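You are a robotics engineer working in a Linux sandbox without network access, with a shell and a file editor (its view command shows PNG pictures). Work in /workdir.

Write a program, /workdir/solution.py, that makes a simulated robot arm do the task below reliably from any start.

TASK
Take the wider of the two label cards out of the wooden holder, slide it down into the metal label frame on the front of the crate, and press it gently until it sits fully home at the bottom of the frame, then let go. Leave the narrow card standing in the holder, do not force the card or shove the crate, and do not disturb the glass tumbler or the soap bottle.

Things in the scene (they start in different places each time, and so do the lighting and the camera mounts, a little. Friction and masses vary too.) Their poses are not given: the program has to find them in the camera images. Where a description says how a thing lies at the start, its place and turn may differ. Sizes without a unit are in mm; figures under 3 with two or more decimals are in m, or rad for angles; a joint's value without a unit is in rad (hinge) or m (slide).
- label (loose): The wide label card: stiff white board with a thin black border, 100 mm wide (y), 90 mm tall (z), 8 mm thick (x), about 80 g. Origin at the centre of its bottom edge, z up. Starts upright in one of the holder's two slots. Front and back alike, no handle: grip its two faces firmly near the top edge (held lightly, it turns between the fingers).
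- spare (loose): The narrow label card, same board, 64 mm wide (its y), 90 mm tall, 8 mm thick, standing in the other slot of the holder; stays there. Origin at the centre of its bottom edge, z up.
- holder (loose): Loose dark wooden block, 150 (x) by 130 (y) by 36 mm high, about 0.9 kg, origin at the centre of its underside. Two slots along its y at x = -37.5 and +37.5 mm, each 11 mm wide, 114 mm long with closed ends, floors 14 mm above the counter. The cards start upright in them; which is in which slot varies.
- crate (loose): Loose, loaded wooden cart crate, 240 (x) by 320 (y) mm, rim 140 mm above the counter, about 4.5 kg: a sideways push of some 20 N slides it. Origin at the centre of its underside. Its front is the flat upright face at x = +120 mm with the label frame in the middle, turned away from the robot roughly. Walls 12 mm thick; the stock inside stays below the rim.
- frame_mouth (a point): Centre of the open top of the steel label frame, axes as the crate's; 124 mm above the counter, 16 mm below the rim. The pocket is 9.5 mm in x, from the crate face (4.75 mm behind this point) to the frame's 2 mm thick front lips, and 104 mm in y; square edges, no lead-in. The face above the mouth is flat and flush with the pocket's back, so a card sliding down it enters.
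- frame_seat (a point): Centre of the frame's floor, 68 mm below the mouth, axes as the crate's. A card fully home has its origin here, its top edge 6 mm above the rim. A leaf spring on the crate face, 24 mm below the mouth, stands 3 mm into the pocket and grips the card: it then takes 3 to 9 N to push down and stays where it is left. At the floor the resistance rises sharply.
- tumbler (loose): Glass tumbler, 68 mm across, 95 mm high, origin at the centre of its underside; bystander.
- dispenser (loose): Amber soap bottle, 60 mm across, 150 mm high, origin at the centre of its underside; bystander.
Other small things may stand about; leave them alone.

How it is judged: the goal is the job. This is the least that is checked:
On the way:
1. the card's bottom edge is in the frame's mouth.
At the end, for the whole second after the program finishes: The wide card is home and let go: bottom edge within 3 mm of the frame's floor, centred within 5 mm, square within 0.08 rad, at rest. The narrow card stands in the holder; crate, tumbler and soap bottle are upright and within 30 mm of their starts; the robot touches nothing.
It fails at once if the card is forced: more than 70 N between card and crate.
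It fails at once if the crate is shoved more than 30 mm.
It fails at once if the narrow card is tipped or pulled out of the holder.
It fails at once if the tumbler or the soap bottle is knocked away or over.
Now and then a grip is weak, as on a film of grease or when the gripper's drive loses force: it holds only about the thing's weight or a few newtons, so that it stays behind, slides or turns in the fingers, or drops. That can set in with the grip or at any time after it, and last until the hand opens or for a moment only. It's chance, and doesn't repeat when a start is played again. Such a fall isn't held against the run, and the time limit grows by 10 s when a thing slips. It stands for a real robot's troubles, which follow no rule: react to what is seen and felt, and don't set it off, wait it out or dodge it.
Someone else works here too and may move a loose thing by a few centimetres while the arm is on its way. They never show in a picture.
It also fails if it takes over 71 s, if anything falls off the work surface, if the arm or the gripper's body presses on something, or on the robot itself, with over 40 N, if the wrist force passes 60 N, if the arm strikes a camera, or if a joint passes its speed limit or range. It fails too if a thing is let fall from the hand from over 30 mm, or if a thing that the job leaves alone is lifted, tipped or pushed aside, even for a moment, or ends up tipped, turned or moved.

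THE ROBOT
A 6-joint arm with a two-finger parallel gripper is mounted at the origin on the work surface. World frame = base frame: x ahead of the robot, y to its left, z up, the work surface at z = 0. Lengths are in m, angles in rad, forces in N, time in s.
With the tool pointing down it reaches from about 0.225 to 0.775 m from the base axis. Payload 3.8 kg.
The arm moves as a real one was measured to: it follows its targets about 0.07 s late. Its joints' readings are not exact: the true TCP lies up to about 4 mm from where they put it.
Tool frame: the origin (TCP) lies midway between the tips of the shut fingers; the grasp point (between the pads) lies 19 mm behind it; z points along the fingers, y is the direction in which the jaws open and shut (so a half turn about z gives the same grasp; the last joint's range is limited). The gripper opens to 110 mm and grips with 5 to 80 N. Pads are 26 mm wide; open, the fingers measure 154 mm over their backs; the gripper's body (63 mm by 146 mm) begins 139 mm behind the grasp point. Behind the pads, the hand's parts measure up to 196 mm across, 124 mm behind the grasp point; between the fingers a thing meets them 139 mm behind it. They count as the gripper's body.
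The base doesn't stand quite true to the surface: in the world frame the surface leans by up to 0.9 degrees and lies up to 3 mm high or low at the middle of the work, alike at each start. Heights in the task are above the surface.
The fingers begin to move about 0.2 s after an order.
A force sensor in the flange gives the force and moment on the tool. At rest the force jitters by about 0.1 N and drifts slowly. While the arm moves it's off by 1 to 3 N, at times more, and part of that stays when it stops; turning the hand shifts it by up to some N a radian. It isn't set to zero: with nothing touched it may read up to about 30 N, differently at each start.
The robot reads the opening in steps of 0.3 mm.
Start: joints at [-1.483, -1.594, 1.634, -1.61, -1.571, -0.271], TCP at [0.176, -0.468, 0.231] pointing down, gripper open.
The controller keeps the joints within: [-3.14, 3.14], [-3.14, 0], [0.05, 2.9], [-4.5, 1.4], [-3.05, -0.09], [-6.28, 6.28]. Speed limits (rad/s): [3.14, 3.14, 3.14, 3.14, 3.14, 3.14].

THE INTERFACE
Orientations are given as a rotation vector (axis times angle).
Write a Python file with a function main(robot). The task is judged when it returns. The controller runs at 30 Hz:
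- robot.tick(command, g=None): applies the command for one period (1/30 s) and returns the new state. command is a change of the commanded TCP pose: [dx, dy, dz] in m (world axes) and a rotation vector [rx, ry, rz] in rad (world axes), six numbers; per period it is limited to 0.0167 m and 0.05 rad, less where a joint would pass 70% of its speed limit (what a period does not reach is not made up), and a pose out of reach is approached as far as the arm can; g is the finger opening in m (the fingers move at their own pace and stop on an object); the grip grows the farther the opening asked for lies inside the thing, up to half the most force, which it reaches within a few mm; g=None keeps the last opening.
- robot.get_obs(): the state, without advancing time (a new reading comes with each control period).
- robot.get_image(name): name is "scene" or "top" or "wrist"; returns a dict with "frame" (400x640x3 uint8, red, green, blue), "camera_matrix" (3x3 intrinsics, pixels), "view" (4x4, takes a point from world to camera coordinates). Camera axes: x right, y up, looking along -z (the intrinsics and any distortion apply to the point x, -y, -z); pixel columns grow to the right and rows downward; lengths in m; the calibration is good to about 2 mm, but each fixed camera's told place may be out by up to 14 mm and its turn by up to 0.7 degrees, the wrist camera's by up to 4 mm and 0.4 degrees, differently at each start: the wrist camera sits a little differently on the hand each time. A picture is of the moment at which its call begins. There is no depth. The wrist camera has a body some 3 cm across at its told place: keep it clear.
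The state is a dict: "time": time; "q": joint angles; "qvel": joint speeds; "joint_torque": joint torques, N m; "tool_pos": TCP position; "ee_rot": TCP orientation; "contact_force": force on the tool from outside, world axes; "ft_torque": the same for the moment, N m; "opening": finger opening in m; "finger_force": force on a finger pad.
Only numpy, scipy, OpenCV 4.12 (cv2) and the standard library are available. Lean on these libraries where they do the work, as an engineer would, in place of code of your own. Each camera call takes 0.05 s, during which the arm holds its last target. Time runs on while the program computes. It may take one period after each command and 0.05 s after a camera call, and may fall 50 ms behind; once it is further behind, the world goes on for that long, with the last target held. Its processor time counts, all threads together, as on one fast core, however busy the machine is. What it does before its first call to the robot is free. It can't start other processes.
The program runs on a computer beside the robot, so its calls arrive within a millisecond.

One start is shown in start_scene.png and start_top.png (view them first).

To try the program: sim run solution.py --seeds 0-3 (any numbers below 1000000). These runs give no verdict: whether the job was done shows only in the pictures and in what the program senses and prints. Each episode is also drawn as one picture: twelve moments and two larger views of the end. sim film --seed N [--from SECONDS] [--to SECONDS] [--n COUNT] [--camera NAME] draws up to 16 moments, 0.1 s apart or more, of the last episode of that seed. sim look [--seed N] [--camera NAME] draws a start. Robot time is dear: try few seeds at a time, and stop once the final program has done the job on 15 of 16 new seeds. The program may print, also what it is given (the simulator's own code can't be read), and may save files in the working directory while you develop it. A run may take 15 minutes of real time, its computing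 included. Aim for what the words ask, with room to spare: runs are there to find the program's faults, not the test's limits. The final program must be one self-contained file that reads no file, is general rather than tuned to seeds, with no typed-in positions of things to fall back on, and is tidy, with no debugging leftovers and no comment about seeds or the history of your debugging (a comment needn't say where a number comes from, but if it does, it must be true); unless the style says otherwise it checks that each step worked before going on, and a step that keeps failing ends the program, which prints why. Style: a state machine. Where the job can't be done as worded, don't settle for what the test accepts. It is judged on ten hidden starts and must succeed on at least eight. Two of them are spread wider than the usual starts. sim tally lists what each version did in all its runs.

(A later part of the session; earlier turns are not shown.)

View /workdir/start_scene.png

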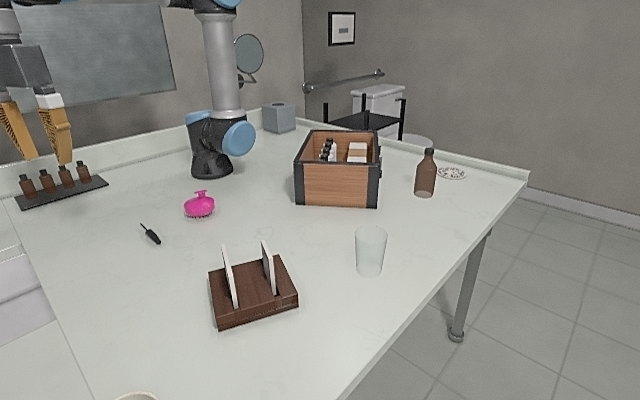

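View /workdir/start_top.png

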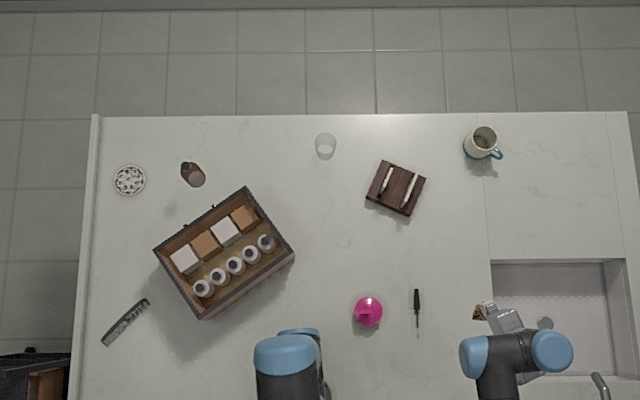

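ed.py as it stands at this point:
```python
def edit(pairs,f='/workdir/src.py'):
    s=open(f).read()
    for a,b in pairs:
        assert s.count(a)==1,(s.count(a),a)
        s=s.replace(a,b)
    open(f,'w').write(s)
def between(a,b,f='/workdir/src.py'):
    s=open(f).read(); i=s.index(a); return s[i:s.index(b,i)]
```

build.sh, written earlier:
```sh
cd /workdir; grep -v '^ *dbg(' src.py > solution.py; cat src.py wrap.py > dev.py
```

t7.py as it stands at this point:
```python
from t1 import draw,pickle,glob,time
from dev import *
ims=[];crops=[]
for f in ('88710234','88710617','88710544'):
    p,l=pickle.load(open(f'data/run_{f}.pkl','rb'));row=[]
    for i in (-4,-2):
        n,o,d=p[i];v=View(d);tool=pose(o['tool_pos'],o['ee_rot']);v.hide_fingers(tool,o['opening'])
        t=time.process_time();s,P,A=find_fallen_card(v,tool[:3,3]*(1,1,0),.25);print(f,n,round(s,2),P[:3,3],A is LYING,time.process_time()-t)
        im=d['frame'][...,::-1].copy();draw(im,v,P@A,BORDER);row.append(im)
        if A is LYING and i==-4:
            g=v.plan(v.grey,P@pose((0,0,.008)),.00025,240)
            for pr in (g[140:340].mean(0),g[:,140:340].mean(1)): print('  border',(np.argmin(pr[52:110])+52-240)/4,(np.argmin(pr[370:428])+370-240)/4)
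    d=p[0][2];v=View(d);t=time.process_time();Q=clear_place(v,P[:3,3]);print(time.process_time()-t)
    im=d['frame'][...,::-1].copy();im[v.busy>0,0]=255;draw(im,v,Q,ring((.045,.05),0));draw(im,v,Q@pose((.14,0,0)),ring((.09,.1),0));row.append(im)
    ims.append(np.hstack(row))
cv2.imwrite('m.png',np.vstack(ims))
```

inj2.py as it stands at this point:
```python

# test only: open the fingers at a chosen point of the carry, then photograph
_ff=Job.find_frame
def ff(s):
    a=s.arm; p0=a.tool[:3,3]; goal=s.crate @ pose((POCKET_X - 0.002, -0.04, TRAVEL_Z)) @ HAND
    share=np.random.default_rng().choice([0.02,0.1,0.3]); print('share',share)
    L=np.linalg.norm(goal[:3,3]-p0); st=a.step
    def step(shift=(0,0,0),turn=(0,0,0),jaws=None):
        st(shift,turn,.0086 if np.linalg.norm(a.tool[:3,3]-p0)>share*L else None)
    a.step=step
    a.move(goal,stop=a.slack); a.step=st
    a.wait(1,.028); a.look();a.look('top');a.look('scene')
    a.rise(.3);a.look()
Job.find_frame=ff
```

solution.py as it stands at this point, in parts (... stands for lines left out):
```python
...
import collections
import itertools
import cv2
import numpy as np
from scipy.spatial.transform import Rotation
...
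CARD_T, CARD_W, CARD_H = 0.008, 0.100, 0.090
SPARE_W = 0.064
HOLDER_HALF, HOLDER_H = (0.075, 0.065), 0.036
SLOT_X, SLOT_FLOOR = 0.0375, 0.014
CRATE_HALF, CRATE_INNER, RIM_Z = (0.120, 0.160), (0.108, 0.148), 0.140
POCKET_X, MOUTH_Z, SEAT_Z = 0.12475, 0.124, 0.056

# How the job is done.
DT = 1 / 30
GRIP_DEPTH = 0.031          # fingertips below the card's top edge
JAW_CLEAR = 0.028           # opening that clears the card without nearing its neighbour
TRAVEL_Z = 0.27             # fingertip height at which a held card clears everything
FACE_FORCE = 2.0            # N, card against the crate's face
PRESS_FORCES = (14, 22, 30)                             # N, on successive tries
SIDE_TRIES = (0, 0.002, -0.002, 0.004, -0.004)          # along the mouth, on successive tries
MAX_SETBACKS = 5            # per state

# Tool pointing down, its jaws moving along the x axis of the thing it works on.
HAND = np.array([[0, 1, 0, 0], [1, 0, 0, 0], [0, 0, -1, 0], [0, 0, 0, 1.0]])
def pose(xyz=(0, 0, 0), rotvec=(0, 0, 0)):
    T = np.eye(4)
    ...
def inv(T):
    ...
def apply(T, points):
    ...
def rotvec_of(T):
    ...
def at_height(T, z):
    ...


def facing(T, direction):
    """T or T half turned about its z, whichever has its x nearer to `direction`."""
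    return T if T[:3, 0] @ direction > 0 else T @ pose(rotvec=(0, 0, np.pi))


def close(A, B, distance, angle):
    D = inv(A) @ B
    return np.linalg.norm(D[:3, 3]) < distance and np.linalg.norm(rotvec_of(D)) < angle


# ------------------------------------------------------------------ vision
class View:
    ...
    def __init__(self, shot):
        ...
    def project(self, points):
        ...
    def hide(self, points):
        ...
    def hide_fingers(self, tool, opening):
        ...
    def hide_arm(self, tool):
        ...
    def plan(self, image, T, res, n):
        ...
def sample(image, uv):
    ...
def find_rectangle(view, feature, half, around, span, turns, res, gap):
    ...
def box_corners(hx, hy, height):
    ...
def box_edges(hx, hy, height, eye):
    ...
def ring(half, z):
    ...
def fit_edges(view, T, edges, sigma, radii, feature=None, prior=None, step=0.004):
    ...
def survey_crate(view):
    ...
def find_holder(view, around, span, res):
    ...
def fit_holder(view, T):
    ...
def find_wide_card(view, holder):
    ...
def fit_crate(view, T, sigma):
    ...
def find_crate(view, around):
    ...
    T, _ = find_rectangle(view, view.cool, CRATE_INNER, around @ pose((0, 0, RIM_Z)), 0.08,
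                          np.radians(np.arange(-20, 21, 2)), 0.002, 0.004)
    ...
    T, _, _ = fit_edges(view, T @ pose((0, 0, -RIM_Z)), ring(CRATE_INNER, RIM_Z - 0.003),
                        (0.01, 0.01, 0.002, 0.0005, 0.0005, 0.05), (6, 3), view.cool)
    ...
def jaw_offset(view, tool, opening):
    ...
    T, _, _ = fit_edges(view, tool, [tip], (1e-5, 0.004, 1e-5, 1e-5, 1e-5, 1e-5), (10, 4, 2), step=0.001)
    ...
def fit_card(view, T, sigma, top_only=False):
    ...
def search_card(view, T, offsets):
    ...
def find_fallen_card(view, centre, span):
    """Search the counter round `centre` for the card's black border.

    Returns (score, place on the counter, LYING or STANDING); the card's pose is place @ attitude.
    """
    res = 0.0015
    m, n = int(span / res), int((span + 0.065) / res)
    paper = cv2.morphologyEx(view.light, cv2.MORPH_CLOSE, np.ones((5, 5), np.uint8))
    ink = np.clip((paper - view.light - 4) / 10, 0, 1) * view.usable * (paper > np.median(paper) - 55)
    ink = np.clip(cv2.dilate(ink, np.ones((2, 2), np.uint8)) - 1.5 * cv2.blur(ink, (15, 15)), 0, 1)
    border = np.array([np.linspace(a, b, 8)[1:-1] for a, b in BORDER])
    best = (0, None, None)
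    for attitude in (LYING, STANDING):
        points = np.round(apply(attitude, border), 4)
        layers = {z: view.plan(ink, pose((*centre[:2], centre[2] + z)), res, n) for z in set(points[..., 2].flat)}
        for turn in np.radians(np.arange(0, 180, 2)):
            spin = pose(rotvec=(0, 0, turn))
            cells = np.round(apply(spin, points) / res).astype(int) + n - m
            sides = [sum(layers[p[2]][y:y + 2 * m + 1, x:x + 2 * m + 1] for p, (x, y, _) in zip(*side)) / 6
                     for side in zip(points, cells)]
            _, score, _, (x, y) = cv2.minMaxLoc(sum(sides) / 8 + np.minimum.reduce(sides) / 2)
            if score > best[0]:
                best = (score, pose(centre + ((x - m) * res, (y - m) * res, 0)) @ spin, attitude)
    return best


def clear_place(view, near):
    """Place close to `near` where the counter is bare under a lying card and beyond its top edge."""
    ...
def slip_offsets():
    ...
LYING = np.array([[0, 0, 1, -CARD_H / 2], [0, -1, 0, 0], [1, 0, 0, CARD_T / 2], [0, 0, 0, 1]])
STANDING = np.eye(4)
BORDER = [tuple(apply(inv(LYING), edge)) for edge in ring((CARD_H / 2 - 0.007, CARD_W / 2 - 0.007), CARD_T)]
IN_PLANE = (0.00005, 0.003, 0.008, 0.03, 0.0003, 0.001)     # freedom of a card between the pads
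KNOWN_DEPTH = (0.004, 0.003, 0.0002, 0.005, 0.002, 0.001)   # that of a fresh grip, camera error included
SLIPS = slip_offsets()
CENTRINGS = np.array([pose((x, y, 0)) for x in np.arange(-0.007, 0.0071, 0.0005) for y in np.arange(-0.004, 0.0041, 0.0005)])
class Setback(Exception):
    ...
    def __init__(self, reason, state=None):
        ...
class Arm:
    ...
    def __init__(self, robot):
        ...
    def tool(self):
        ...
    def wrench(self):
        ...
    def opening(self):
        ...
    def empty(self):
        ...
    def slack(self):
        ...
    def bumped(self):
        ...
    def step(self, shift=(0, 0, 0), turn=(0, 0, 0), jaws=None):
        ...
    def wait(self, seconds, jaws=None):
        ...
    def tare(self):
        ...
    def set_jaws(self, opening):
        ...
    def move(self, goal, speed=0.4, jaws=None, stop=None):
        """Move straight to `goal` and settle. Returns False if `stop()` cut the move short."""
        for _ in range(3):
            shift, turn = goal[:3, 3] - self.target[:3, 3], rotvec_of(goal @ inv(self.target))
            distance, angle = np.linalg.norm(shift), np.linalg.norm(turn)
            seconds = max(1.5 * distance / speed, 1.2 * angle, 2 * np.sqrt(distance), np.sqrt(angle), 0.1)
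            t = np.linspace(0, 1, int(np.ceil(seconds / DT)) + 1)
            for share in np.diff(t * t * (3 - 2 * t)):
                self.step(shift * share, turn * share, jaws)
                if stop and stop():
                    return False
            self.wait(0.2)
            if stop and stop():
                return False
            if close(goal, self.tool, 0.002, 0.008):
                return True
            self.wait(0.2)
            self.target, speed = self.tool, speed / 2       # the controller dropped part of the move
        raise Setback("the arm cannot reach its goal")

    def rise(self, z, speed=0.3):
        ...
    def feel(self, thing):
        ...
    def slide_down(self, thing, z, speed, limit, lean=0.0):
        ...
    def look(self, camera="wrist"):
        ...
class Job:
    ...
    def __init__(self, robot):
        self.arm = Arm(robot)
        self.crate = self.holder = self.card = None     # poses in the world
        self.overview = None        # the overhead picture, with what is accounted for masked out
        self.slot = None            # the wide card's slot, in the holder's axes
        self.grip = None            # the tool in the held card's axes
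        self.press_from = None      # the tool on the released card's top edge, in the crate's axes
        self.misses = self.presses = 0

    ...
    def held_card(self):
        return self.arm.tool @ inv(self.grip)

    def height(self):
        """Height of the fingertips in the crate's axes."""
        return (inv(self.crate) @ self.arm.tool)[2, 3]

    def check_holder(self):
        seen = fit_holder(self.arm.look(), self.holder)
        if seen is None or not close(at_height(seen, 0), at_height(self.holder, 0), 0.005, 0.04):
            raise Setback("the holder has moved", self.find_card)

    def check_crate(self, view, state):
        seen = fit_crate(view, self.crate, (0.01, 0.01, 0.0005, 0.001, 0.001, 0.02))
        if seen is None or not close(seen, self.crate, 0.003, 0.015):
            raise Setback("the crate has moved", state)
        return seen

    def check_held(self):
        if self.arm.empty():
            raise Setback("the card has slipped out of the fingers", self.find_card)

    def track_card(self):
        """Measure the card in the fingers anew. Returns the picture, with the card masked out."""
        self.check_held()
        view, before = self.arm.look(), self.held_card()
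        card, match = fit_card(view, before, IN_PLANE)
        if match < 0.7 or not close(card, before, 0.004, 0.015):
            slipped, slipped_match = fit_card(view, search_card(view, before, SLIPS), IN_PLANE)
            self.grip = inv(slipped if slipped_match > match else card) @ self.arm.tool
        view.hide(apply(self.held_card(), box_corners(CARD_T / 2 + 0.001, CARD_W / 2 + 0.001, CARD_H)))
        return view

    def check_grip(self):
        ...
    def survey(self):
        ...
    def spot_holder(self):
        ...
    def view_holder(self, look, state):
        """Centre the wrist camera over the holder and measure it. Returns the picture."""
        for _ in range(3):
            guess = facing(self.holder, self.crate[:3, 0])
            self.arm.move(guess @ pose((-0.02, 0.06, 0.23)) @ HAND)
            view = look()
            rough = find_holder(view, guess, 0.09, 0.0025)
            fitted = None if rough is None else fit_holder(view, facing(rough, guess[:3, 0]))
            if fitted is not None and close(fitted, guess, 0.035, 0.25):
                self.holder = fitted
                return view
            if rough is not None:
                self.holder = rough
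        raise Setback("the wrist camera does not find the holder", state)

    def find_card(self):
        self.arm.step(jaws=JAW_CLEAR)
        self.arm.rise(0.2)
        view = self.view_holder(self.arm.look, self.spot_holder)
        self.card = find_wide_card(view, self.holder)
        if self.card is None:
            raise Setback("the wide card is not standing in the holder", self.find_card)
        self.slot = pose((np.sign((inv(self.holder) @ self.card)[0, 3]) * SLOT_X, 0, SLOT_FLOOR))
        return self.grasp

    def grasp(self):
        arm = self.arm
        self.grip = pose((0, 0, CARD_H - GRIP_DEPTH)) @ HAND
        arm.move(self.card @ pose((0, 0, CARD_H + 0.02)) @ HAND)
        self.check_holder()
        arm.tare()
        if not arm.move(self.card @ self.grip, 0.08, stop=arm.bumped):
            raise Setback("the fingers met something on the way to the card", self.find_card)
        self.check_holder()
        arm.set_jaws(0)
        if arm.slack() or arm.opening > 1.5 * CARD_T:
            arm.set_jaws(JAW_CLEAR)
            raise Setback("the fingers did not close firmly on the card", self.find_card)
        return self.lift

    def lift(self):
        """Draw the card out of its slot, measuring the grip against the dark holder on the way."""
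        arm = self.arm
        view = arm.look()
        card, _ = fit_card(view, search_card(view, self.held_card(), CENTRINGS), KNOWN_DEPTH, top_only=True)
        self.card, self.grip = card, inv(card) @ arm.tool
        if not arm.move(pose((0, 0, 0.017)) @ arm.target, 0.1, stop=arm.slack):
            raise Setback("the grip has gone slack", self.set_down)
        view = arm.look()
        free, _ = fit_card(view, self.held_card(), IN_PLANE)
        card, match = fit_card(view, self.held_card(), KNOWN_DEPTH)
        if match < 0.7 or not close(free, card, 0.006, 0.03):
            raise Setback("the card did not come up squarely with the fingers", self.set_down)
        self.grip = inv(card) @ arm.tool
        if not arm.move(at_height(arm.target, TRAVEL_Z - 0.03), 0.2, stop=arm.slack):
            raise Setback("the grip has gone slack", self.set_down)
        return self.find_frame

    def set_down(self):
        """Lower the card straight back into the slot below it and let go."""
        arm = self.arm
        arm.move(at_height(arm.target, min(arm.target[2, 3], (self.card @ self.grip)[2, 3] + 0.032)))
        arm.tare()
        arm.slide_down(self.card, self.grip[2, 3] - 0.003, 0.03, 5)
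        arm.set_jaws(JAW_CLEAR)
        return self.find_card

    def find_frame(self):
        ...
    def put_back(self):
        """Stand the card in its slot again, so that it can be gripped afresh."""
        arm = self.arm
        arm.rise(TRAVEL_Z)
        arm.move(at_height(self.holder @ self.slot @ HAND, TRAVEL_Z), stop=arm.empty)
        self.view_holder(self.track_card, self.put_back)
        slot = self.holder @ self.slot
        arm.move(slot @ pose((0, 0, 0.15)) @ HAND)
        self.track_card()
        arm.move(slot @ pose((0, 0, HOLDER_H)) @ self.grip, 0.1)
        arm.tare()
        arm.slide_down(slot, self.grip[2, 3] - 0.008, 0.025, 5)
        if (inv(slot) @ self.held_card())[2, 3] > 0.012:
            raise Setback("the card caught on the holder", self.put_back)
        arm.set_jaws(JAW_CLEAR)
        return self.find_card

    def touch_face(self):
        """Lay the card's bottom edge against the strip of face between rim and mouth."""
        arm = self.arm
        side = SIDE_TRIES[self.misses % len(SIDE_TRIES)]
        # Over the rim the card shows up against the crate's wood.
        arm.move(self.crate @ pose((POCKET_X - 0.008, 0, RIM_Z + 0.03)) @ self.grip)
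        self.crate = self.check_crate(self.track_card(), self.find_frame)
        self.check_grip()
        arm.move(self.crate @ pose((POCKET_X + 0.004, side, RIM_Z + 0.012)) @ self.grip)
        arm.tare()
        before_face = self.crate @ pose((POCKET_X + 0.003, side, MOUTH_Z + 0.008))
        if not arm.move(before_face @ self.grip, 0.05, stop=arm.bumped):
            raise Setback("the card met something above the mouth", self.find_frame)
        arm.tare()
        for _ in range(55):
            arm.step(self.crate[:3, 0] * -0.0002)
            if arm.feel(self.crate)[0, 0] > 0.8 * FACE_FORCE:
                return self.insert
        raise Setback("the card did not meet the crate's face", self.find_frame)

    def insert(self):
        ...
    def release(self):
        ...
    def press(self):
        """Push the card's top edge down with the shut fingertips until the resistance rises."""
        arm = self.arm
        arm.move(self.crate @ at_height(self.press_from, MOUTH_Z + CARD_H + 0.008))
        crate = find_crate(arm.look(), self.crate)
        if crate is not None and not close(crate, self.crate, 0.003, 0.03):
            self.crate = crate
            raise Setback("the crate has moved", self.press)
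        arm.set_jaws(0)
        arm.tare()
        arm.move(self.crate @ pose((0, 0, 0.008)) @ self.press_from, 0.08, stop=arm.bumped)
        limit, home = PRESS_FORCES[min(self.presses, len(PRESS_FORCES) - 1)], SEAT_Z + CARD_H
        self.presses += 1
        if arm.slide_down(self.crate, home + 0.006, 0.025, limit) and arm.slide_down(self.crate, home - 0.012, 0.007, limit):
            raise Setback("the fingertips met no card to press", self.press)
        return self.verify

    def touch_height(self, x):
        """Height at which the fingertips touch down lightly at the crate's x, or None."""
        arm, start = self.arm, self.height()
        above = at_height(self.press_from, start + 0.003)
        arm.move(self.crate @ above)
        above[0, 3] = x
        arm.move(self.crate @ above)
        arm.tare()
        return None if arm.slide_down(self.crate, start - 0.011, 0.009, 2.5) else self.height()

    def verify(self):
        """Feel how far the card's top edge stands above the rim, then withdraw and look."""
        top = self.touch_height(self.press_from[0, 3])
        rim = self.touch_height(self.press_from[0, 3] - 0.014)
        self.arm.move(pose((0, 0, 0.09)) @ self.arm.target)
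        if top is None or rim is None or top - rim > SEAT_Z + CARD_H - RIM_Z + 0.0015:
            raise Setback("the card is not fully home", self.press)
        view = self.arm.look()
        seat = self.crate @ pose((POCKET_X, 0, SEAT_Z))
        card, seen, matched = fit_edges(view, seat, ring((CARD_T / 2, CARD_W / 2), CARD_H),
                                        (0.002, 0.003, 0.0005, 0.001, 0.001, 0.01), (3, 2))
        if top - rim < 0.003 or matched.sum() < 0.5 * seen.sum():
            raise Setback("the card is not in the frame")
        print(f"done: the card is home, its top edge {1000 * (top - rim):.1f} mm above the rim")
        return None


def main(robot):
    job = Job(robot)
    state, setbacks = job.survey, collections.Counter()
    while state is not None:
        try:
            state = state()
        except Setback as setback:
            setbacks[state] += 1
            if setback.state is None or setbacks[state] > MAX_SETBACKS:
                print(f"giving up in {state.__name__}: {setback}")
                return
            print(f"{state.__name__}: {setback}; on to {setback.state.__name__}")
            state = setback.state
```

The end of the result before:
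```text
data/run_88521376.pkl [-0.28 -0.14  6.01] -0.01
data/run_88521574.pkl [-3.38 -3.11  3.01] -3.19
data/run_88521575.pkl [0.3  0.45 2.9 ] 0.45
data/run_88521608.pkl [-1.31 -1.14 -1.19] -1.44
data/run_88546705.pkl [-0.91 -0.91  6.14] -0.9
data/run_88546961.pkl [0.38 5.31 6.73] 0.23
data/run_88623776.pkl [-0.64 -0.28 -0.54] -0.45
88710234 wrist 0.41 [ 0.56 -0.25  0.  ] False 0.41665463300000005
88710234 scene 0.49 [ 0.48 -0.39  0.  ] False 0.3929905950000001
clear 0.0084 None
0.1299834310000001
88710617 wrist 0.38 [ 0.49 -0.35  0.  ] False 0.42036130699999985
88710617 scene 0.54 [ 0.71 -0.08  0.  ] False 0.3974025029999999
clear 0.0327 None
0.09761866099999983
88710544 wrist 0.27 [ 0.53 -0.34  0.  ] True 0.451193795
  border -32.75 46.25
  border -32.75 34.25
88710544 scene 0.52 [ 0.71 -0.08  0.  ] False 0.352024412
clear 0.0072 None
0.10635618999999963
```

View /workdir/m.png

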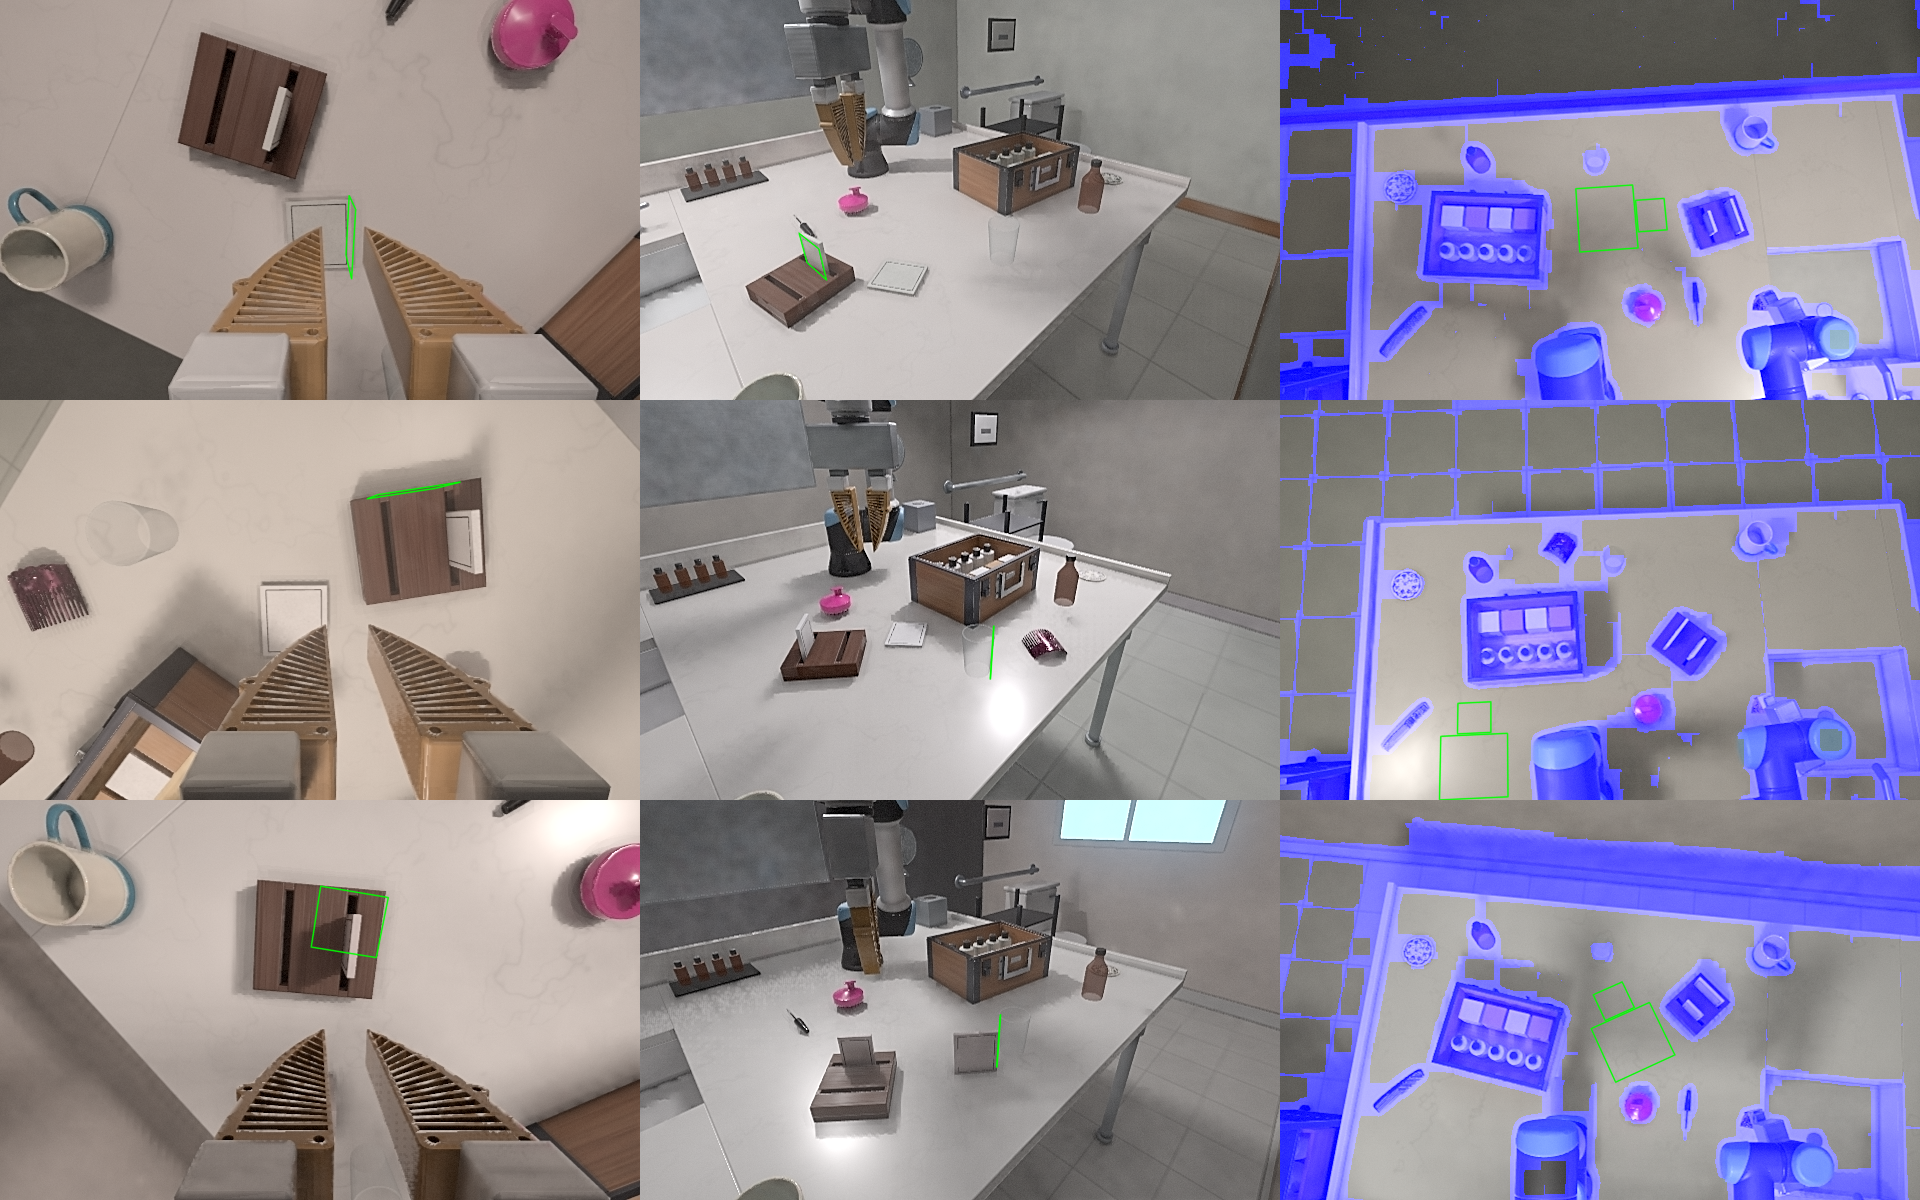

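```bash
cd /workdir; python3 - <<'E'
from ed import *
edit([
(between("    paper = cv2.morph","    border = np.array"),'''    paper = cv2.morphologyEx(view.light, cv2.MORPH_CLOSE, np.ones((5, 5), np.uint8))
    ink = np.clip((paper - view.light - 6) / 20, 0, 1) * view.usable
    ink *= cv2.medianBlur(view.grey.astype(np.uint8), 9) > 0.45 * np.median(view.grey)
    ink = cv2.dilate(ink, np.ones((3, 3), np.uint8)) / 2 + ink / 2
'''),
('''            _, score, _, (x, y) = cv2.minMaxLoc(sum(sides) / 8 + np.minimum.reduce(sides) / 2)
''','''            face_on = np.abs(sight @ (spin @ attitude)[:3, 0]) > 0.3
            _, score, _, (x, y) = cv2.minMaxLoc(face_on * (sum(sides) / 8 + np.minimum.reduce(sides) / 2))
'''),
('''    best = (0, None, None)
''','''    x, y = np.meshgrid(*2 * [res * np.arange(-m, m + 1)])
    sight = centre + np.dstack([x, y, 0 * x]) - view.eye
    sight /= np.linalg.norm(sight, axis=2, keepdims=True)
    best = (0, None, None)
'''),
])
s=open('t7.py').read()
s=s.replace("    for i in (-4,-2):","    v=View(p[0][2]);C=survey_crate(v);v.hide(apply(C,box_corners(*CRATE_HALF,RIM_Z)));v.hide_arm(pose(p[0][1]['tool_pos']));H=find_holder(v,pose((.45,0,0)),.6,.005)\n    for i in (-4,-2):")
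s=s.replace("        t=time.process_time();s,P","        v.hide(apply(C,box_corners(*CRATE_HALF,RIM_Z)));v.hide(apply(H,box_corners(*HOLDER_HALF,HOLDER_H)));v.hide(apply(H,box_corners(.04,.04,.104)))\n        t=time.process_time();s,P")
open('t7.py','w').write(s)
E
sh build.sh; python3 t7.py
```

View /workdir/m.png

```text
88710234 wrist 0.37 [ 0.59 -0.27  0.  ] True 0.640402886
  border -37.25 37.75
  border -44.25 42.25
88710234 scene 0.63 [ 0.61 -0.28  0.  ] True 0.5926632940000001
clear 0.0035 None
0.09662572700000016
88710617 wrist 0.43 [ 0.5  -0.13  0.  ] True 0.6930450979999998
  border -47.0 46.75
  border -47.0 46.75
88710617 scene 0.41 [ 0.49 -0.13  0.  ] True 0.4371118270000003
clear 0.0285 None
0.09903198499999988
88710544 wrist 0.19 [ 0.74 -0.54  0.  ] False 0.6048597919999992
88710544 scene 0.39 [ 0.72 -0.15  0.  ] False 0.5047054019999999
clear 0.0084 None
0.0990538670000003
```

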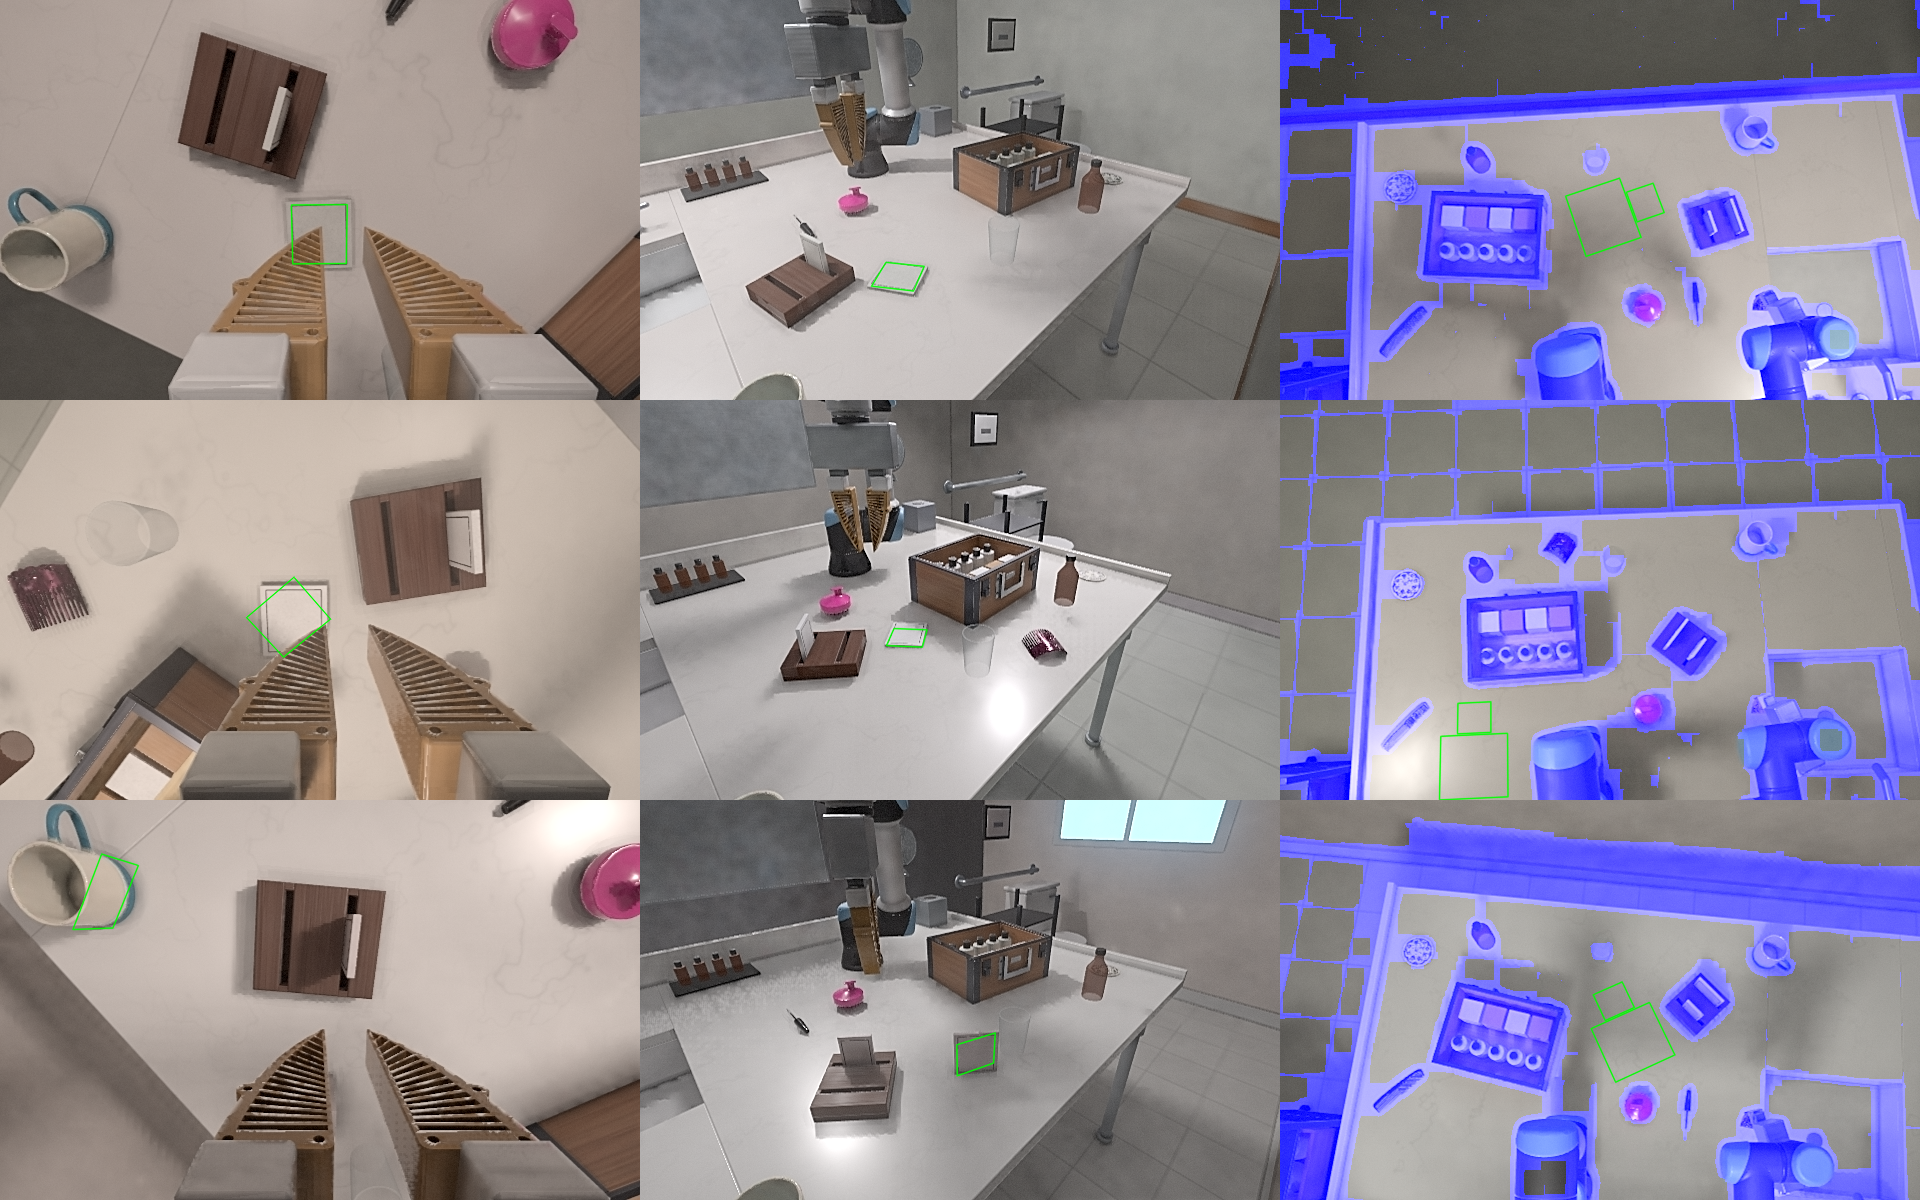

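```bash
cd /workdir; python3 - <<'E'
from ed import *
edit([
("    dbg('clear', min(o[0] for o in options), setattr(view, 'busy', busy))\n","    dbg('clear', min(o[0] for o in options))\n"),
('''@ spin, attitude)
    return best
''','''@ spin, attitude)
    score, place, attitude = best
    if attitude is STANDING and apply(inv(place), view.eye)[0] < 0:
        place = place @ pose((CARD_T, 0, 0))        # the border seen is that of the other face
    return score, place, attitude
'''),
('''def close(A''','''def level(T):
    """T with its z set upright."""
    return pose(T[:3, 3], (0, 0, np.arctan2(T[1, 0], T[0, 0])))


def close(A'''),
("TRAVEL_Z = 0.27 ","JAW_WIDE = 0.110\nTRAVEL_Z = 0.27 "),
('''            distance, angle = np.linalg.norm(shift), np.linalg.norm(turn)
''','''            if abs(turn[2]) > 0.8 and abs(self.obs["q"][5] - turn[2]) > 5:
                turn *= 1 - 2 * np.pi / np.linalg.norm(turn)        # the long way round spares the last joint
            distance, angle = np.linalg.norm(shift), np.linalg.norm(turn)
'''),
("        self.misses = self.presses = 0\n",'''        self.jaw_offset = 0.0       # the wrist camera's error across the jaws
        self.lost_at = None         # where the hand last had the card
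        self.fallen = None          # place and attitude of a dropped card
        self.clearing = None        # where a dropped card is stood up
        self.misses = self.slot_misses = self.presses = 0
'''),
(between("    def check_holder","    def check_crate"),'''    def fresh_grip(self):
        return pose((-self.jaw_offset, 0, CARD_H - GRIP_DEPTH)) @ HAND

    def check_holder(self, view, state):
        """See that the holder is still there, and refine its position. Returns the correction."""
        seen = fit_holder(view, self.holder)
        dbg('holder check', None if seen is None else inv(self.holder) @ seen)
        if seen is None or not close(at_height(seen, 0), at_height(self.holder, 0), 0.005, 0.04):
            raise Setback("the holder has moved", state)
        across = self.holder[:3, 0]
        correction = pose(across * (across @ (seen - self.holder)[:3, 3]))
        self.holder = correction @ self.holder
        return correction

'''),
(between("    def check_held","    def track_card"),'''    def check_held(self):
        self.lost_at = self.arm.tool[:3, 3]
        if self.arm.empty():
            x, y, _ = (inv(self.crate) @ self.held_card())[:3, 3]
            if np.hypot(x - POCKET_X, y) < 0.006:
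                self.press_from = pose((POCKET_X - self.jaw_offset, 0, MOUTH_Z + CARD_H)) @ HAND
                raise Setback("the card has slipped out of the fingers over the mouth", self.press)
            raise Setback("the card has slipped out of the fingers", self.search)

'''),
("guess = facing(self.holder, self.crate[:3, 0])","guess = facing(level(self.holder), self.crate[:3, 0])"),
('''        self.card = find_wide_card(view, self.holder)
        if self.card is None:
            raise Setback("the wide card is not standing in the holder", self.find_card)
''','''        self.jaw_offset = jaw_offset(View(self.arm.robot.get_image("wrist")), self.arm.tool, self.arm.opening)
        dbg('jaw', self.jaw_offset)
        self.card = find_wide_card(view, self.holder)
        if self.card is None:
            raise Setback("the wide card is not standing in the holder",
                          self.find_card if self.lost_at is None else self.search)
'''),
(between("    def grasp(self)","    def lift(self)"),'''    def pinch(self, state):
        """Lower the open fingers from just above the standing card to their gripping depth."""
        self.grip = self.fresh_grip()
        self.arm.tare()
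        if not self.arm.move(self.card @ self.grip, 0.06, stop=self.arm.bumped):
            self.arm.rise(0.15)
            raise Setback("the fingers met something on the way to the card", state)

    def close_on(self, size, opening, state):
        self.lost_at = self.arm.tool[:3, 3]
        self.arm.set_jaws(size - CARD_T)
        if self.arm.slack() or abs(self.arm.opening - size) > 0.005:
            dbg('bad close', self.arm.opening, self.arm.obs['finger_force'])
            self.arm.set_jaws(opening)
            raise Setback("the fingers did not close firmly on the card", state)

    def grasp(self):
        self.arm.move(self.card @ pose((0, 0, GRIP_DEPTH + 0.015)) @ self.fresh_grip())
        self.card = self.check_holder(self.arm.look(), self.find_card) @ self.card
        self.pinch(self.find_card)
        self.check_holder(self.arm.look(), self.find_card)
        self.close_on(CARD_T, JAW_CLEAR, self.find_card)
        return self.lift

'''),
(between("        slot = self.holder @ self.slot\n","    def touch_face"),'''        arm.move(self.holder @ self.slot @ pose((0, 0, 0.13)) @ HAND)
        self.check_holder(self.track_card(), self.put_back)
        slot = self.holder @ self.slot @ pose((SIDE_TRIES[self.slot_misses % len(SIDE_TRIES)], 0, 0))
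        arm.move(slot @ pose((0, 0, HOLDER_H - 0.004)) @ self.grip, 0.1)
        arm.tare()
        arm.slide_down(slot, self.grip[2, 3] - 0.008, 0.02, 5)
        if (inv(slot) @ self.held_card())[2, 3] > 0.012:
            self.slot_misses += 1
            raise Setback("the card caught on the holder", self.put_back)
        arm.set_jaws(JAW_CLEAR)
        return self.find_card

'''),
("self.grip[2, 3] - 0.003, 0.03, 5)","self.grip[2, 3] + 0.002, 0.025, 5)"),
('''met no card to press", self.press)''','''met no card to press", self.search)'''),
('''Setback("the card is not in the frame")''','''Setback("the card is not in the frame", self.search)'''),
('''        return None


def main''','''        return None

    # --- states that fetch a dropped card from the counter

    def look_for_card(self, camera, near, span):
        view = self.arm.look(camera)
        view.hide(apply(self.crate, box_corners(*CRATE_HALF, RIM_Z)))
        view.hide(apply(self.holder, box_corners(*HOLDER_HALF, HOLDER_H)))
        view.hide(apply(self.holder, box_corners(SLOT_X + CARD_T, CARD_W / 2, SLOT_FLOOR + CARD_H)))
        found = find_fallen_card(view, np.r_[near[:2], self.holder[2, 3]], span)
        dbg('fallen', camera, found[0], found[1], found[2] is LYING)
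        return found

    def search(self):
        """Find the dropped card roughly, from the side and from above with the hand turned both ways."""
        arm = self.arm
        arm.rise(TRAVEL_Z)
        over = level(arm.target @ HAND)
        arm.move(over @ HAND, jaws=JAW_CLEAR)
        finds = [self.look_for_card("wrist", self.lost_at, 0.27)]
        arm.move(over @ pose(rotvec=(0, 0, np.copysign(2, arm.obs["q"][5] - 1))) @ HAND)
        finds += [self.look_for_card(camera, self.lost_at, 0.27) for camera in ("wrist", "scene")]
        score, *self.fallen = max(finds, key=lambda find: find[0])
        if score < 0.3:
            raise Setback("the card is not to be seen on the counter", self.find_card)
        return self.inspect

    def inspect(self):
        """Measure the dropped card from close above and decide how to take it."""
        self.arm.rise(0.2)
        for _ in range(3):
            guess, attitude = self.fallen
            cleared = self.clearing is not None and close(facing(guess, self.clearing[:3, 0]), self.clearing, 0.03, 0.3)
            if attitude is LYING:
                # A card lands on its bottom edge and topples onward, so its top edge is the far one.
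                guess = facing(guess, self.clearing[:3, 0] if cleared else guess[:3, 3] - self.lost_at)
                aside = 0
            else:
                guess = facing(guess, self.arm.tool[:3, 1])
                aside = np.copysign(0.17, -guess[:3, 0] @ guess[:3, 3])
            self.arm.move(guess @ pose((aside - 0.02, 0.07, 0.19)) @ HAND)
            score, place, seen = self.look_for_card("wrist", guess[:3, 3], 0.1)
            if score < 0.3:
                break
            place = facing(place, guess[:3, 0])
            self.fallen = place, seen
            if score > 0.5 and seen is attitude and close(place, guess, 0.03, 0.3):
                return self.regrasp if seen is STANDING else self.stand_up if cleared else self.make_room
        raise Setback("what was found on the counter is not the card", self.search)

    def grip_edges(self, place, grip, size):
        """Grip the lying card across `size`, the fingertips just clear of the counter."""
        arm = self.arm
        arm.move(place @ pose((0, 0, 0.18)) @ grip, jaws=min(size + 0.016, JAW_WIDE))
        arm.tare()
        if not arm.move(place @ pose((0, 0, 0.016)) @ grip, 0.15, stop=arm.bumped):
            arm.rise(0.2)
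            raise Setback("the dropped card is hemmed in")
        arm.tare()
        arm.slide_down(place, grip[2, 3] - 0.009, 0.015, 3)
        dbg('counter', inv(place) @ arm.tool)
        arm.move(pose((0, 0, 0.001)) @ arm.tool)
        self.close_on(size, JAW_WIDE, self.inspect)
        return inv(place) @ arm.target

    def lay_down(self, place, tool):
        """Lower the card, held by its edges, until it rests on the counter, and let go."""
        arm = self.arm
        arm.move(pose((0, 0, 0.008)) @ tool, 0.2)
        if arm.slack():
            self.lost_at = arm.tool[:3, 3]
            raise Setback("the card has slipped out of the fingers", self.search)
        arm.tare()
        arm.slide_down(place, (inv(place) @ tool)[2, 3] - 0.008, 0.01, 1.8)
        dbg('laid', inv(tool) @ arm.tool, arm.feel(place).ravel(), arm.opening)
        arm.set_jaws(JAW_WIDE)
        arm.move(arm.target @ pose((0, 0, -0.05)), 0.15)

    def make_room(self):
        """Carry the lying card to where the hand has room to lean over."""
        place, _ = self.fallen

        def room(option):
            fingers = apply(place @ pose(rotvec=(0, 0, option[0])), [(0.06, 0, 0), (-0.06, 0, 0)])
            return min(np.max(np.abs(apply(inv(thing), fingers)[:, :2]) - half, 1).min() - margin
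                       for thing, half, margin in ((self.holder, HOLDER_HALF, 0), (self.crate, CRATE_HALF, 0.03)))

        turn, size = max(((0, CARD_H), (np.pi / 2, CARD_W)), key=room)
        self.clearing = clear_place(self.overview, place[:3, 3])
        grip = self.grip_edges(place, pose(rotvec=(0, 0, turn)) @ HAND @ pose((0, -self.jaw_offset, 0)), size)
        self.arm.rise(0.19)
        self.arm.move(at_height(self.clearing @ grip, 0.19))
        self.lay_down(self.clearing, self.clearing @ grip)
        self.fallen = self.clearing, LYING
        return self.inspect

    def stand_up(self):
        """Grip the card's side edges with the hand leaning 45 degrees, and swing it upright."""
        place, _ = self.fallen
        leaning = LYING @ pose((0.005, -self.jaw_offset, 0.058), (0, -0.75 * np.pi, 0))
        grip = inv(LYING) @ self.grip_edges(place, leaning, CARD_W)
        upright = place @ pose(rotvec=(0, 0, np.pi))
        self.arm.rise(0.1)
        self.arm.move(at_height(upright @ grip, 0.1))
        self.lay_down(place, upright @ grip)
        self.fallen = upright, STANDING
        return self.inspect

    def regrasp(self):
        self.card, _ = self.fallen
        self.arm.move(at_height(self.card @ self.fresh_grip(), 0.19), jaws=JAW_CLEAR)
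        self.arm.move(self.card @ pose((0, 0, GRIP_DEPTH + 0.015)) @ self.fresh_grip())
        self.pinch(self.inspect)
        self.close_on(CARD_T, JAW_CLEAR, self.inspect)
        return self.find_frame


def main'''),
("if match < 0.7 or not close(card, before, 0.004, 0.015):","if match < 0.7 or not close(card, before, 0.004, 0.015) or abs((inv(before) @ card)[1, 3]) > 0.0009:"),
])
s=open('inj2.py').read()
s=s[:s.index("    a.step=step")]+'''    a.step=step; Job.find_frame=_ff
    try: return _ff(s)
    finally: del a.step
Job.find_frame=ff
'''
open('inj2.py','w').write(s.replace("[0.02,0.1,0.3]","[0.02]"))
E
sh build.sh; cat dev.py inj2.py > test2.py; sim run test2.py --seeds 9
```

```text
seed 9: stopped at 71.00 s: out of time (71.0 s, 1.9 s of it while the program computed)
  peaks (forces smoothed over 0.04 s; joint_speed as a share of its limit): {'wrist_N': 57.02, 'joint_speed': 0.54}
  printed:
    LOG data/run_16052709.pkl
    == 0.0 survey 0.1105 0
    == 0.0 spot_holder 0.1105 0
    == 0.0 find_card 0.1105 0
    holder [ 438.24 -317.97    2.66][-0.03  0.21 49.01]
    jaw -0.0018
    cards {(-1, 0.1): 0.24, (-1, 0.064): 0.8, (1, 0.1): 0.67, (1, 0.064): 0.53}
    card [38.51  2.45 13.99][-0.    0.   -0.01] [25.  5. 25.  5.]
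    == 1.6 grasp 0.0279 0
    holder check [0.92 0.5  0.13][ 0.01  0.33 -0.03]
    holder check [ 0.45  0.27 -0.21][-0.35  0.18 -0.13]
    == 4.7 lift 0.006 40
    closed [ 0.26  0.94 -0.  ][ 0.  0. -0.]
    lift [-0.14 -0.26 -0.  ][ 0.01  0.03 -0.  ] 0.9796 [-0.   -0.26  0.11][ 0.25  0.   -0.  ]
    == 6.6 ff 0.006 40
    share 0.02
    track [-0.    2.62  5.87][ 1.64 -0.    0.  ] 0.449
    slipped [-0.   14.86 13.1 ][ 9.78 -0.    0.  ] 0.3878
    crate [465.77 158.85   4.28][-0.38  0.11  1.49] [21.  0. 78. 60. 21.] [14.  0. 78. 57. 21.]
    == 8.5 touch_face 0.0087 0
    track [  0.     0.39 -10.62][0.63 0.   0.  ] 0.38
    slipped [ 0.    6.72 43.14][21.4  0.  -0. ] 0.45
    crate [465.96 159.13   4.49][-0.43  0.13  1.51] [33.  0. 79. 60. 19.] [27.  0. 79. 58. 19.]
    touch_face: the card has shifted in the fingers; on to put_back
    == 9.3 put_back 0.0087 0
    track [ 0.   -1.66 -2.24][0.94 0.   0.  ] 0.1905
    slipped [-0.    1.62 41.6 ][ 9.13 -0.    0.  ] 0.4074
    holder [ 431.76 -341.33    6.73][  0.09   0.09 138.9 ]
    track [ 0.   -0.86 -2.89][-0.55  0.   -0.  ] 0.2692
    slipped [ -0.   -33.51  -9.3 ][-23.96   0.     0.  ] 0.9167
    holder [ 434.93 -315.18    1.51][  -0.1     0.05 -130.87]
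    track [ 0.    0.28 -5.92][-1.33  0.   -0.01] 0.5652
    slipped [ 0.   -2.31 -3.17][ 2.83  0.   -0.01] 0.4615
    holder [ 437.98 -318.03    2.11][-0.02  0.17 49.11]
    track [-0.    1.25 -0.95][-0.32 -0.    0.  ] 0.5455
    slipped [  0.     5.94 -13.01][ 3.31  0.   -0.  ] 0.6522
    holder check [1.1  0.15 0.85][-0.09  0.08 -0.08]
    == 22.0 find_card 0.0279 2
    holder [ 437.44 -318.58    2.58][ 0.02  0.32 49.33]
    jaw -0.0017
    cards {(-1, 0.1): 0.2, (-1, 0.064): 0.8, (1, 0.1): 0.15, (1, 0.064): 0.2}
    card [40.4  -6.02 14.  ][ 0.   -0.   -0.15] [ 0.  0. 25.  5.]
    find_card: the wide card is not standing in the holder; on to search
    == 23.9 search 0.0279 0
    fallen wrist 0.6026 [ 524.39 -112.43    2.58][ 0.  0. 46.] True
    fallen wrist 0.2066 [ 729.89 -551.93    2.58][  0.   0. 174.] False
    fallen scene 0.4708 [ 195.89 -166.43    2.58][ 0.  0. 72.] True
    == 27.9 inspect 0.0279 0
    fallen wrist 0.5026 [ 524.39 -110.93    2.58][ 0.  0. 48.] True
    == 31.3 make_room 0.0279 0
    clear 0.0282
    counter [ 0.13  1.61 -1.72][  0.02 179.99  -0.03]
    laid [ 0.07  0.01 -2.83][ 0.01  0.01 -0.01] [ 1.52  2.13 10.55  0.44 -0.78  0.02] 0.0971
    == 45.3 inspect 0.1099 0
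    fallen wrist 0.6888 [258.5  338.5    2.58][0. 0. 0.] True
    == 48.4 stand_up 0.1099 0
    counter [12.88 -1.73  9.45][166.25  -0.06 -68.95]
    laid [ 6.62  0.13 -5.81][-0.01  0.05  0.06] [ 0.09  0.12  4.53  0.35 -0.72 -0.01] 0.0954
    == 60.3 inspect 0.1099 3
    fallen wrist 0.6507 [263.5  340.     2.58][0. 0. 0.] False
    == 63.4 regrasp 0.1099 0
    == 67.8 find_frame 0.006 40
seed 9 drawn, picture: /workdir/pics/film_17_9.png
1 run
```

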